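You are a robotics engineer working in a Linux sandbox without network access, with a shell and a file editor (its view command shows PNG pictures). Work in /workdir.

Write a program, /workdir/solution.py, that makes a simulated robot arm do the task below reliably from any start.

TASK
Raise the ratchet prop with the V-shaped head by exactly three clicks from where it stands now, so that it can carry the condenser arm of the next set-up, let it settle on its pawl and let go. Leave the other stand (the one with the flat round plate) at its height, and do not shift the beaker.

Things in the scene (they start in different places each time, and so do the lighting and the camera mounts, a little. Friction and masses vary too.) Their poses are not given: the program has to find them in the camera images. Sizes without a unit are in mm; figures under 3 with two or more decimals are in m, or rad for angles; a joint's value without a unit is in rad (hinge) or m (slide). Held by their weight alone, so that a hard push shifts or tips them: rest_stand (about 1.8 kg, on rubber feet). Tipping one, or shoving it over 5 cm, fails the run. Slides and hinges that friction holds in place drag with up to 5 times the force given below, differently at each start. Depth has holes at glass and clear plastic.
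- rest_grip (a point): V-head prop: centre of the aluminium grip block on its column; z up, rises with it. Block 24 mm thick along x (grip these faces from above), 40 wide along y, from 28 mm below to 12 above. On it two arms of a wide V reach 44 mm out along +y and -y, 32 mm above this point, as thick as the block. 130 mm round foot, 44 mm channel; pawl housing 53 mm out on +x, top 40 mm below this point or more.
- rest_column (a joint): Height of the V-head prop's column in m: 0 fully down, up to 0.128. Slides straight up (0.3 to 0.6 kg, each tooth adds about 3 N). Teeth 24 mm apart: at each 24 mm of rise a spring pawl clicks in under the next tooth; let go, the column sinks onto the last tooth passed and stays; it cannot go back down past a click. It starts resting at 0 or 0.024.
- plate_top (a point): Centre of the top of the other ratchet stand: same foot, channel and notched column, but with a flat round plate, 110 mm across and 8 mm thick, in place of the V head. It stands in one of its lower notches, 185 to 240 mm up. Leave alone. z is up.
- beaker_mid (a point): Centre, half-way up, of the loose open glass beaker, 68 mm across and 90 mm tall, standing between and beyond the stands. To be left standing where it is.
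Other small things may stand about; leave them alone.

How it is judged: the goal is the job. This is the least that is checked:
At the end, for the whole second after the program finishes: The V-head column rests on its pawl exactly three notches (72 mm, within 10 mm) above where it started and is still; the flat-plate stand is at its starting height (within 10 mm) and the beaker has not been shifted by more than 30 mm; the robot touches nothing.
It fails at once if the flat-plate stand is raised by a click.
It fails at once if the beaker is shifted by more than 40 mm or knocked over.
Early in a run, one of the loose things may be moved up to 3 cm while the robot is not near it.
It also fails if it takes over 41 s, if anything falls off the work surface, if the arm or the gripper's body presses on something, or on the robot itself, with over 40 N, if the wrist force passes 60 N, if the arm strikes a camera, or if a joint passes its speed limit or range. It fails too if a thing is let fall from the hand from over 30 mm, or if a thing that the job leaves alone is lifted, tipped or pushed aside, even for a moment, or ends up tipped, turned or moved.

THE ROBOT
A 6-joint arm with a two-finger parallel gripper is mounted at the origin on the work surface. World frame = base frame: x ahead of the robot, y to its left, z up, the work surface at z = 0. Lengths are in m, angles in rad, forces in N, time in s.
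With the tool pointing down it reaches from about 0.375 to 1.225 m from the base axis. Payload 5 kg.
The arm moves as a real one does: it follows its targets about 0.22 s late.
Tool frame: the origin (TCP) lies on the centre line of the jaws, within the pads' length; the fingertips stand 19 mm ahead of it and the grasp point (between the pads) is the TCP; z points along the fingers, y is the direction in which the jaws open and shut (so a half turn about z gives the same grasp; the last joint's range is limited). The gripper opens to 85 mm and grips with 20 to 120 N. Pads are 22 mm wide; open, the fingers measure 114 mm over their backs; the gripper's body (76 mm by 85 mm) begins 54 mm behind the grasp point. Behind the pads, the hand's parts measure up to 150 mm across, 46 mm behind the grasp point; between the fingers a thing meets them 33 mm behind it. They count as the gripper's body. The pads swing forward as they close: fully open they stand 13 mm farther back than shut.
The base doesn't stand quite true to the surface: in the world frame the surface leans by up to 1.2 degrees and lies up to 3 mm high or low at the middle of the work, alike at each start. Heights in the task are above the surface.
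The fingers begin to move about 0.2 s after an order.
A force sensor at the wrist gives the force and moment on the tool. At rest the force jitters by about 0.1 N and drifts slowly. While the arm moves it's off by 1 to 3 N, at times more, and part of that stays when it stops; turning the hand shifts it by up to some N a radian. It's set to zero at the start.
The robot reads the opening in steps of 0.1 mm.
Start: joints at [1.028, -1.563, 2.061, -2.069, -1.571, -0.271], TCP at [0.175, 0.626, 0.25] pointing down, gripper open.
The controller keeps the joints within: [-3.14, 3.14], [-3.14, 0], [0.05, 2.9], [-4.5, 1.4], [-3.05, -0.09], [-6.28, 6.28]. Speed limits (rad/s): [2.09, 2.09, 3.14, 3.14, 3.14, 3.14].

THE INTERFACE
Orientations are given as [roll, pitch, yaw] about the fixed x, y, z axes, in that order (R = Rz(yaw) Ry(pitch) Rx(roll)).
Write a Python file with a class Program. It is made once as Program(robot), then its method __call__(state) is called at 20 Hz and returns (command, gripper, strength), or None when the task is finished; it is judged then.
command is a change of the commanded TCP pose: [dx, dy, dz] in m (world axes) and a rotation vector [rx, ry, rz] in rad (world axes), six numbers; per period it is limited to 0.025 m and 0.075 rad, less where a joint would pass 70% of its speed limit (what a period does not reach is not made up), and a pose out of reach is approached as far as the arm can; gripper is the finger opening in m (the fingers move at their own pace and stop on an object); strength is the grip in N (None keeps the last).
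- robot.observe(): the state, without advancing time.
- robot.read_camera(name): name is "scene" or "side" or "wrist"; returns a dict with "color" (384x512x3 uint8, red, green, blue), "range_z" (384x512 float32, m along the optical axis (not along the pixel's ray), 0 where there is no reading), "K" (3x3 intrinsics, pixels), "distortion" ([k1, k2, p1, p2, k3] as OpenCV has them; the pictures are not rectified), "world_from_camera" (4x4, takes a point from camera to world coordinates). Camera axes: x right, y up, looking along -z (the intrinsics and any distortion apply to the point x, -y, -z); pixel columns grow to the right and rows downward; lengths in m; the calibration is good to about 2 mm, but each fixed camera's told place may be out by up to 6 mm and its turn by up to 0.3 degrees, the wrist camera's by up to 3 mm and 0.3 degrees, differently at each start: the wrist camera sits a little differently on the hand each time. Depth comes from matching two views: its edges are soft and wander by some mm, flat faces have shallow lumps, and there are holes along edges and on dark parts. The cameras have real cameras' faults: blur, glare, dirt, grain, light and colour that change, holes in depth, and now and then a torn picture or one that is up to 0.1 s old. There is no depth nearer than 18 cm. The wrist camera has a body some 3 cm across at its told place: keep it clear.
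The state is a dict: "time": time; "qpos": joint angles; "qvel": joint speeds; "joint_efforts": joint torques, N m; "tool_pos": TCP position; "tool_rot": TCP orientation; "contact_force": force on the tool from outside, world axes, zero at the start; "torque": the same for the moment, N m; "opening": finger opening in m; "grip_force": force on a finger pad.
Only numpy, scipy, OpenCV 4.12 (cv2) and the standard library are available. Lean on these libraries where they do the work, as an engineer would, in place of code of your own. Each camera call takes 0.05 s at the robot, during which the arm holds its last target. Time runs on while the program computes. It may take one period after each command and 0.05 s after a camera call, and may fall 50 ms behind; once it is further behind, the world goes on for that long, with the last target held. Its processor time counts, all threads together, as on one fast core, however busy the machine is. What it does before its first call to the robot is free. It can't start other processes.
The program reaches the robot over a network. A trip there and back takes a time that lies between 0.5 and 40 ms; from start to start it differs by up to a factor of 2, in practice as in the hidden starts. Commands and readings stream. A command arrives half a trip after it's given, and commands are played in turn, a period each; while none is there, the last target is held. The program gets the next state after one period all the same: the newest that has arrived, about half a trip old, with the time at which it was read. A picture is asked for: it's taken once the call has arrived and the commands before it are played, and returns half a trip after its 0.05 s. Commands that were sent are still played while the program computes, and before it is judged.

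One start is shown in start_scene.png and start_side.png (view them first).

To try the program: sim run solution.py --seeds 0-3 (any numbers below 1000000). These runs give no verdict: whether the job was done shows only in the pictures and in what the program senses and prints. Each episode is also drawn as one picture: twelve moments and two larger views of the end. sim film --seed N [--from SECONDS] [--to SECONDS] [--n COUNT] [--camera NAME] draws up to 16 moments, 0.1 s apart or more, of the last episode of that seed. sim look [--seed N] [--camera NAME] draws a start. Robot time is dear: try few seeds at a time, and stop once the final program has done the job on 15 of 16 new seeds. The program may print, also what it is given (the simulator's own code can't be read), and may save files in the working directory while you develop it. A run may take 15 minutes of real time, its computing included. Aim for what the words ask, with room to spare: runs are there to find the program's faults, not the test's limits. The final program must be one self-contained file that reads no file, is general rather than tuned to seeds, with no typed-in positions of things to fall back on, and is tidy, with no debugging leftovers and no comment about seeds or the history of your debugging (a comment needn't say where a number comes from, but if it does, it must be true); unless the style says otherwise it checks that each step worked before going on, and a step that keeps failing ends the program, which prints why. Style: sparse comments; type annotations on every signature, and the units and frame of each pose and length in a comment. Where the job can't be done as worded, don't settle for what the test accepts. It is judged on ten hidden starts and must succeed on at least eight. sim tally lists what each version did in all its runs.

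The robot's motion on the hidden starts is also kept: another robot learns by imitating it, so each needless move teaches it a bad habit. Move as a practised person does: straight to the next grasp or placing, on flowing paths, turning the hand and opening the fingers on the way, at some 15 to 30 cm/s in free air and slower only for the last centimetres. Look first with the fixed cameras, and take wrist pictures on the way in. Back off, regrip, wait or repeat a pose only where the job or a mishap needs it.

View /workdir/start_scene.png

View /workdir/start_side.png

```bash
cd /workdir; ls -la; sim --help; sim run --help; sim look --help; sim film --help; nproc; python3 -c "import matplotlib; print(matplotlib.__version__)"
```

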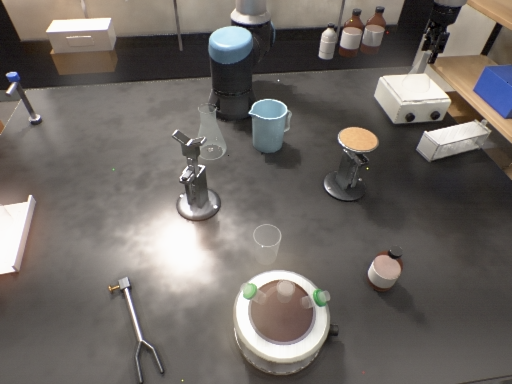

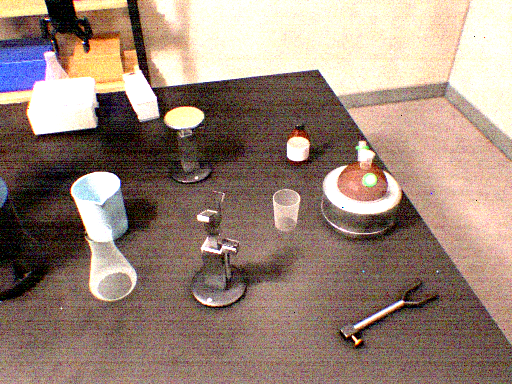

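```text
total 696
drwxr-xr-x  3 agent agent   4096 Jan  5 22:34 .
drwxr-xr-x 23 root  root    4096 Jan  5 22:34 ..
drwxr-xr-x  2 agent agent   4096 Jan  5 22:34 pics
-rw-r--r--  1 agent agent 249650 Jan  1  1970 start_scene.png
-rw-r--r--  1 agent agent 447361 Jan  1  1970 start_side.png
usage: sim [-h] {run,look,film,tally} ...

positional arguments:
  {run,look,film,tally}

options:
  -h, --help            show this help message and exit
usage: sim run [-h] [--seeds SEEDS] [--film] program

positional arguments:
  program

options:
  -h, --help     show this help message and exit
  --seeds SEEDS
  --film
usage: sim look [-h] [--seed SEED] [--camera CAMERA]

options:
  -h, --help       show this help message and exit
  --seed SEED
  --camera CAMERA
usage: sim film [-h] [--seed SEED] [--from START] [--to STOP] [--n N]
                [--camera CAMERA]

options:
  -h, --help       show this help message and exit
  --seed SEED
  --from START
  --to STOP
  --n N
  --camera CAMERA
4
Traceback (most recent call last):
  File "<string>", line 1, in <module>
    import matplotlib; print(matplotlib.__version__)
    ^^^^^^^^^^^^^^^^^
ModuleNotFoundError: No module named 'matplotlib'
```

```bash
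cd /workdir; mkdir -p data; cat > grab.py <<'E'
import pickle, os, time
class Program:
    def __init__(s, robot):
        s.r=robot
    def __call__(s, st):
        d={'state':st}
        for n in ['scene','side','wrist']:
            d[n]=[s.r.read_camera(n) for _ in range(2 if n!='wrist' else 1)]
        f='data/g_%d.pkl'%(time.time_ns())
        pickle.dump(d,open(f,'wb'))
        print(f, st, s.r.observe()['time'])
        return None
E
sim run grab.py --seeds 0-7; ls data pics
```

```text
seed 0: ran (1.58 s)
  peaks (forces smoothed over 0.04 s; joint_speed as a share of its limit): {'wrist_N': 0.02, 'joint_speed': 0.0}
  printed:
    data/g_1799188617803172060.pkl {'time': 0.0, 'qpos': array([ 1.02798332, -1.56330908,  2.06123171, -2.06879374, -1.5708001 ,
           -0.27104308]), 'qvel': array([ 1.06068033e-03, -6.00859401e-04, -2.07186137e-03, -9.67239947e-04,
           -1.70768182e-03, -7.38323435e-05]), 'joint_efforts': array([ 9.12473207e-01, -4.22571865e+01, -4.14238727e+01, -4.12712256e+00,
            3.59526677e-02,  7.05499989e-03]), 'tool_pos': array([0.1745132 , 0.62613405, 0.25033137]), 'tool_rot': array([ 3.1415690e+00, -7.1036189e-05,  1.2990264e+00]), 'contact_force': array([0., 0., 0.]), 'torque': array([-7.63415985e-05, -1.07415068e-03,  6.49764917e-04]), 'grip_force': 0.0, 'opening': 0.085384} 0.2833
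seed 1: ran (1.57 s)
  peaks (forces smoothed over 0.04 s; joint_speed as a share of its limit): {'wrist_N': 0.02, 'joint_speed': 0.0}
  printed:
    data/g_1799188617863073267.pkl {'time': 0.0, 'qpos': array([ 1.02800351, -1.56329058,  2.06120355, -2.06881384, -1.5707944 ,
           -0.27098967]), 'qvel': array([-0.00033064,  0.00037993, -0.00177512, -0.00021361,  0.00216393,
            0.0016817 ]), 'joint_efforts': array([ 9.16306490e-01, -4.22803663e+01, -4.14151238e+01, -4.12449741e+00,
            5.54862274e-02,  1.64454961e-02]), 'tool_pos': array([0.17451061, 0.62615724, 0.2503397 ]), 'tool_rot': array([ 3.14156653e+00, -1.01234817e-04,  1.29899318e+00]), 'contact_force': array([0., 0., 0.]), 'torque': array([0.01245002, 0.00829953, 0.0046913 ]), 'grip_force': 0.0, 'opening': 0.085384} 0.275
seed 2: ran (1.57 s)
  peaks (forces smoothed over 0.04 s; joint_speed as a share of its limit): {'wrist_N': 0.02, 'joint_speed': 0.0}
  printed:
    data/g_1799188617853492947.pkl {'time': 0.0, 'qpos': array([ 1.02803069, -1.56328989,  2.06121654, -2.06879562, -1.57081637,
           -0.27097346]), 'qvel': array([-0.00058154, -0.00087624,  0.00122241,  0.00059604,  0.00118904,
           -0.00155324]), 'joint_efforts': array([ 9.12536709e-01, -4.22959481e+01, -4.14245635e+01, -4.12747495e+00,
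            3.75566350e-02, -1.27489595e-02]), 'tool_pos': array([0.17449252, 0.62614868, 0.250329  ]), 'tool_rot': array([ 3.14155390e+00, -6.46215330e-05,  1.29900416e+00]), 'contact_force': array([0., 0., 0.]), 'torque': array([-0.00019112,  0.00180872,  0.00136394]), 'grip_force': 0.0, 'opening': 0.085384} 0.275
seed 3: ran (1.58 s)
  peaks (forces smoothed over 0.04 s; joint_speed as a share of its limit): {'wrist_N': 0.02, 'joint_speed': 0.0}
  printed:
    data/g_1799188617756431183.pkl {'time': 0.0, 'qpos': array([ 1.02801111, -1.56329352,  2.06119637, -2.06879791, -1.57076722,
           -0.27100031]), 'qvel': array([-0.00091288,  0.00103052,  0.00016316,  0.00099655, -0.00042753,
           -0.00108076]), 'joint_efforts': array([ 8.97741795e-01, -4.23221270e+01, -4.14285459e+01, -4.10764329e+00,
            4.58981395e-02, -2.55070106e-03]), 'tool_pos': array([0.17449923, 0.62616185, 0.25034409]), 'tool_rot': array([-3.14159104e+00, -1.02922993e-04,  1.29901141e+00]), 'contact_force': array([0., 0., 0.]), 'torque': array([-0.00980121,  0.00153514,  0.00747171]), 'grip_force': 0.0, 'opening': 0.085384} 0.2833
seed 4: ran (1.57 s)
  peaks (forces smoothed over 0.04 s; joint_speed as a share of its limit): {'wrist_N': 0.02, 'joint_speed': 0.0}
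  printed:
    data/g_1799188622354928409.pkl {'time': 0.0, 'qpos': array([ 1.02800827, -1.56328973,  2.06121084, -2.06878172, -1.57079018,
           -0.27100168]), 'qvel': array([-0.00016531,  0.00050169, -0.0006293 , -0.00102796, -0.00095869,
            0.00040476]), 'joint_efforts': array([ 9.09453935e-01, -4.23096634e+01, -4.14286250e+01, -4.12046499e+00,
            2.17480282e-02, -9.68889917e-03]), 'tool_pos': array([0.17450014, 0.62614787, 0.25033078]), 'tool_rot': array([ 3.14158136e+00, -6.35805182e-05,  1.29900995e+00]), 'contact_force': array([0., 0., 0.]), 'torque': array([ 0.00173866, -0.00325187,  0.01521715]), 'grip_force': 0.0, 'opening': 0.085384} 0.275
seed 5: ran (1.57 s)
  peaks (forces smoothed over 0.04 s; joint_speed as a share of its limit): {'wrist_N': 0.02, 'joint_speed': 0.0}
  printed:
    data/g_1799188622323665831.pkl {'time': 0.0, 'qpos': array([ 1.02801263, -1.56331114,  2.06120559, -2.06882871, -1.57078635,
           -0.27102706]), 'qvel': array([ 0.00060129,  0.00214864, -0.00103791, -0.00192563,  0.00059002,
           -0.00010547]), 'joint_efforts': array([ 9.11202428e-01, -4.23420613e+01, -4.14463304e+01, -4.11231759e+00,
            1.70036589e-02,  8.21392144e-03]), 'tool_pos': array([0.17450381, 0.62616124, 0.2503531 ]), 'tool_rot': array([ 3.14156534e+00, -1.35569571e-04,  1.29903969e+00]), 'contact_force': array([0., 0., 0.]), 'torque': array([-0.01464485, -0.00515075, -0.00124941]), 'grip_force': 0.0, 'opening': 0.085384} 0.2667
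seed 6: ran (1.57 s)
  peaks (forces smoothed over 0.04 s; joint_speed as a share of its limit): {'wrist_N': 0.02, 'joint_speed': 0.0}
  printed:
    data/g_1799188622368825178.pkl {'time': 0.0, 'qpos': array([ 1.0279815 , -1.56331446,  2.06120486, -2.06880658, -1.57082308,
           -0.27097695]), 'qvel': array([-1.03308157e-03,  1.75991278e-03,  9.11958612e-05, -1.18681617e-03,
           -6.74636154e-04,  5.54859808e-04]), 'joint_efforts': array([ 9.03957211e-01, -4.23115291e+01, -4.14257331e+01, -4.10389958e+00,
            5.44740090e-02,  7.88862688e-03]), 'tool_pos': array([0.17452881, 0.62614568, 0.25035297]), 'tool_rot': array([ 3.14153480e+00, -1.08313471e-04,  1.29895846e+00]), 'contact_force': array([0., 0., 0.]), 'torque': array([ 0.00181137, -0.00980056,  0.00675785]), 'grip_force': 0.0, 'opening': 0.085384} 0.2667
seed 7: ran (1.57 s)
  peaks (forces smoothed over 0.04 s; joint_speed as a share of its limit): {'wrist_N': 0.02, 'joint_speed': 0.0}
  printed:
    data/g_1799188622323152601.pkl {'time': 0.0, 'qpos': array([ 1.0279889 , -1.56328904,  2.06120056, -2.06883646, -1.57079002,
           -0.27102052]), 'qvel': array([-7.47722629e-04,  1.01257512e-04,  4.92795962e-05,  5.13161283e-05,
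            1.63823389e-03, -1.23682631e-03]), 'joint_efforts': array([ 9.08994937e-01, -4.22915992e+01, -4.14400607e+01, -4.08704162e+00,
            2.40119470e-02, -2.45987043e-02]), 'tool_pos': array([0.17452281, 0.62616204, 0.25034331]), 'tool_rot': array([ 3.14156430e+00, -1.25612185e-04,  1.29900942e+00]), 'contact_force': array([0., 0., 0.]), 'torque': array([ 0.01154923, -0.00402557, -0.01066345]), 'grip_force': 0.0, 'opening': 0.085384} 0.275
8 run
data:
g_1799188617756431183.pkl
g_1799188617803172060.pkl
g_1799188617853492947.pkl
g_1799188617863073267.pkl
g_1799188622323152601.pkl
g_1799188622323665831.pkl
g_1799188622354928409.pkl
g_1799188622368825178.pkl

pics:
```

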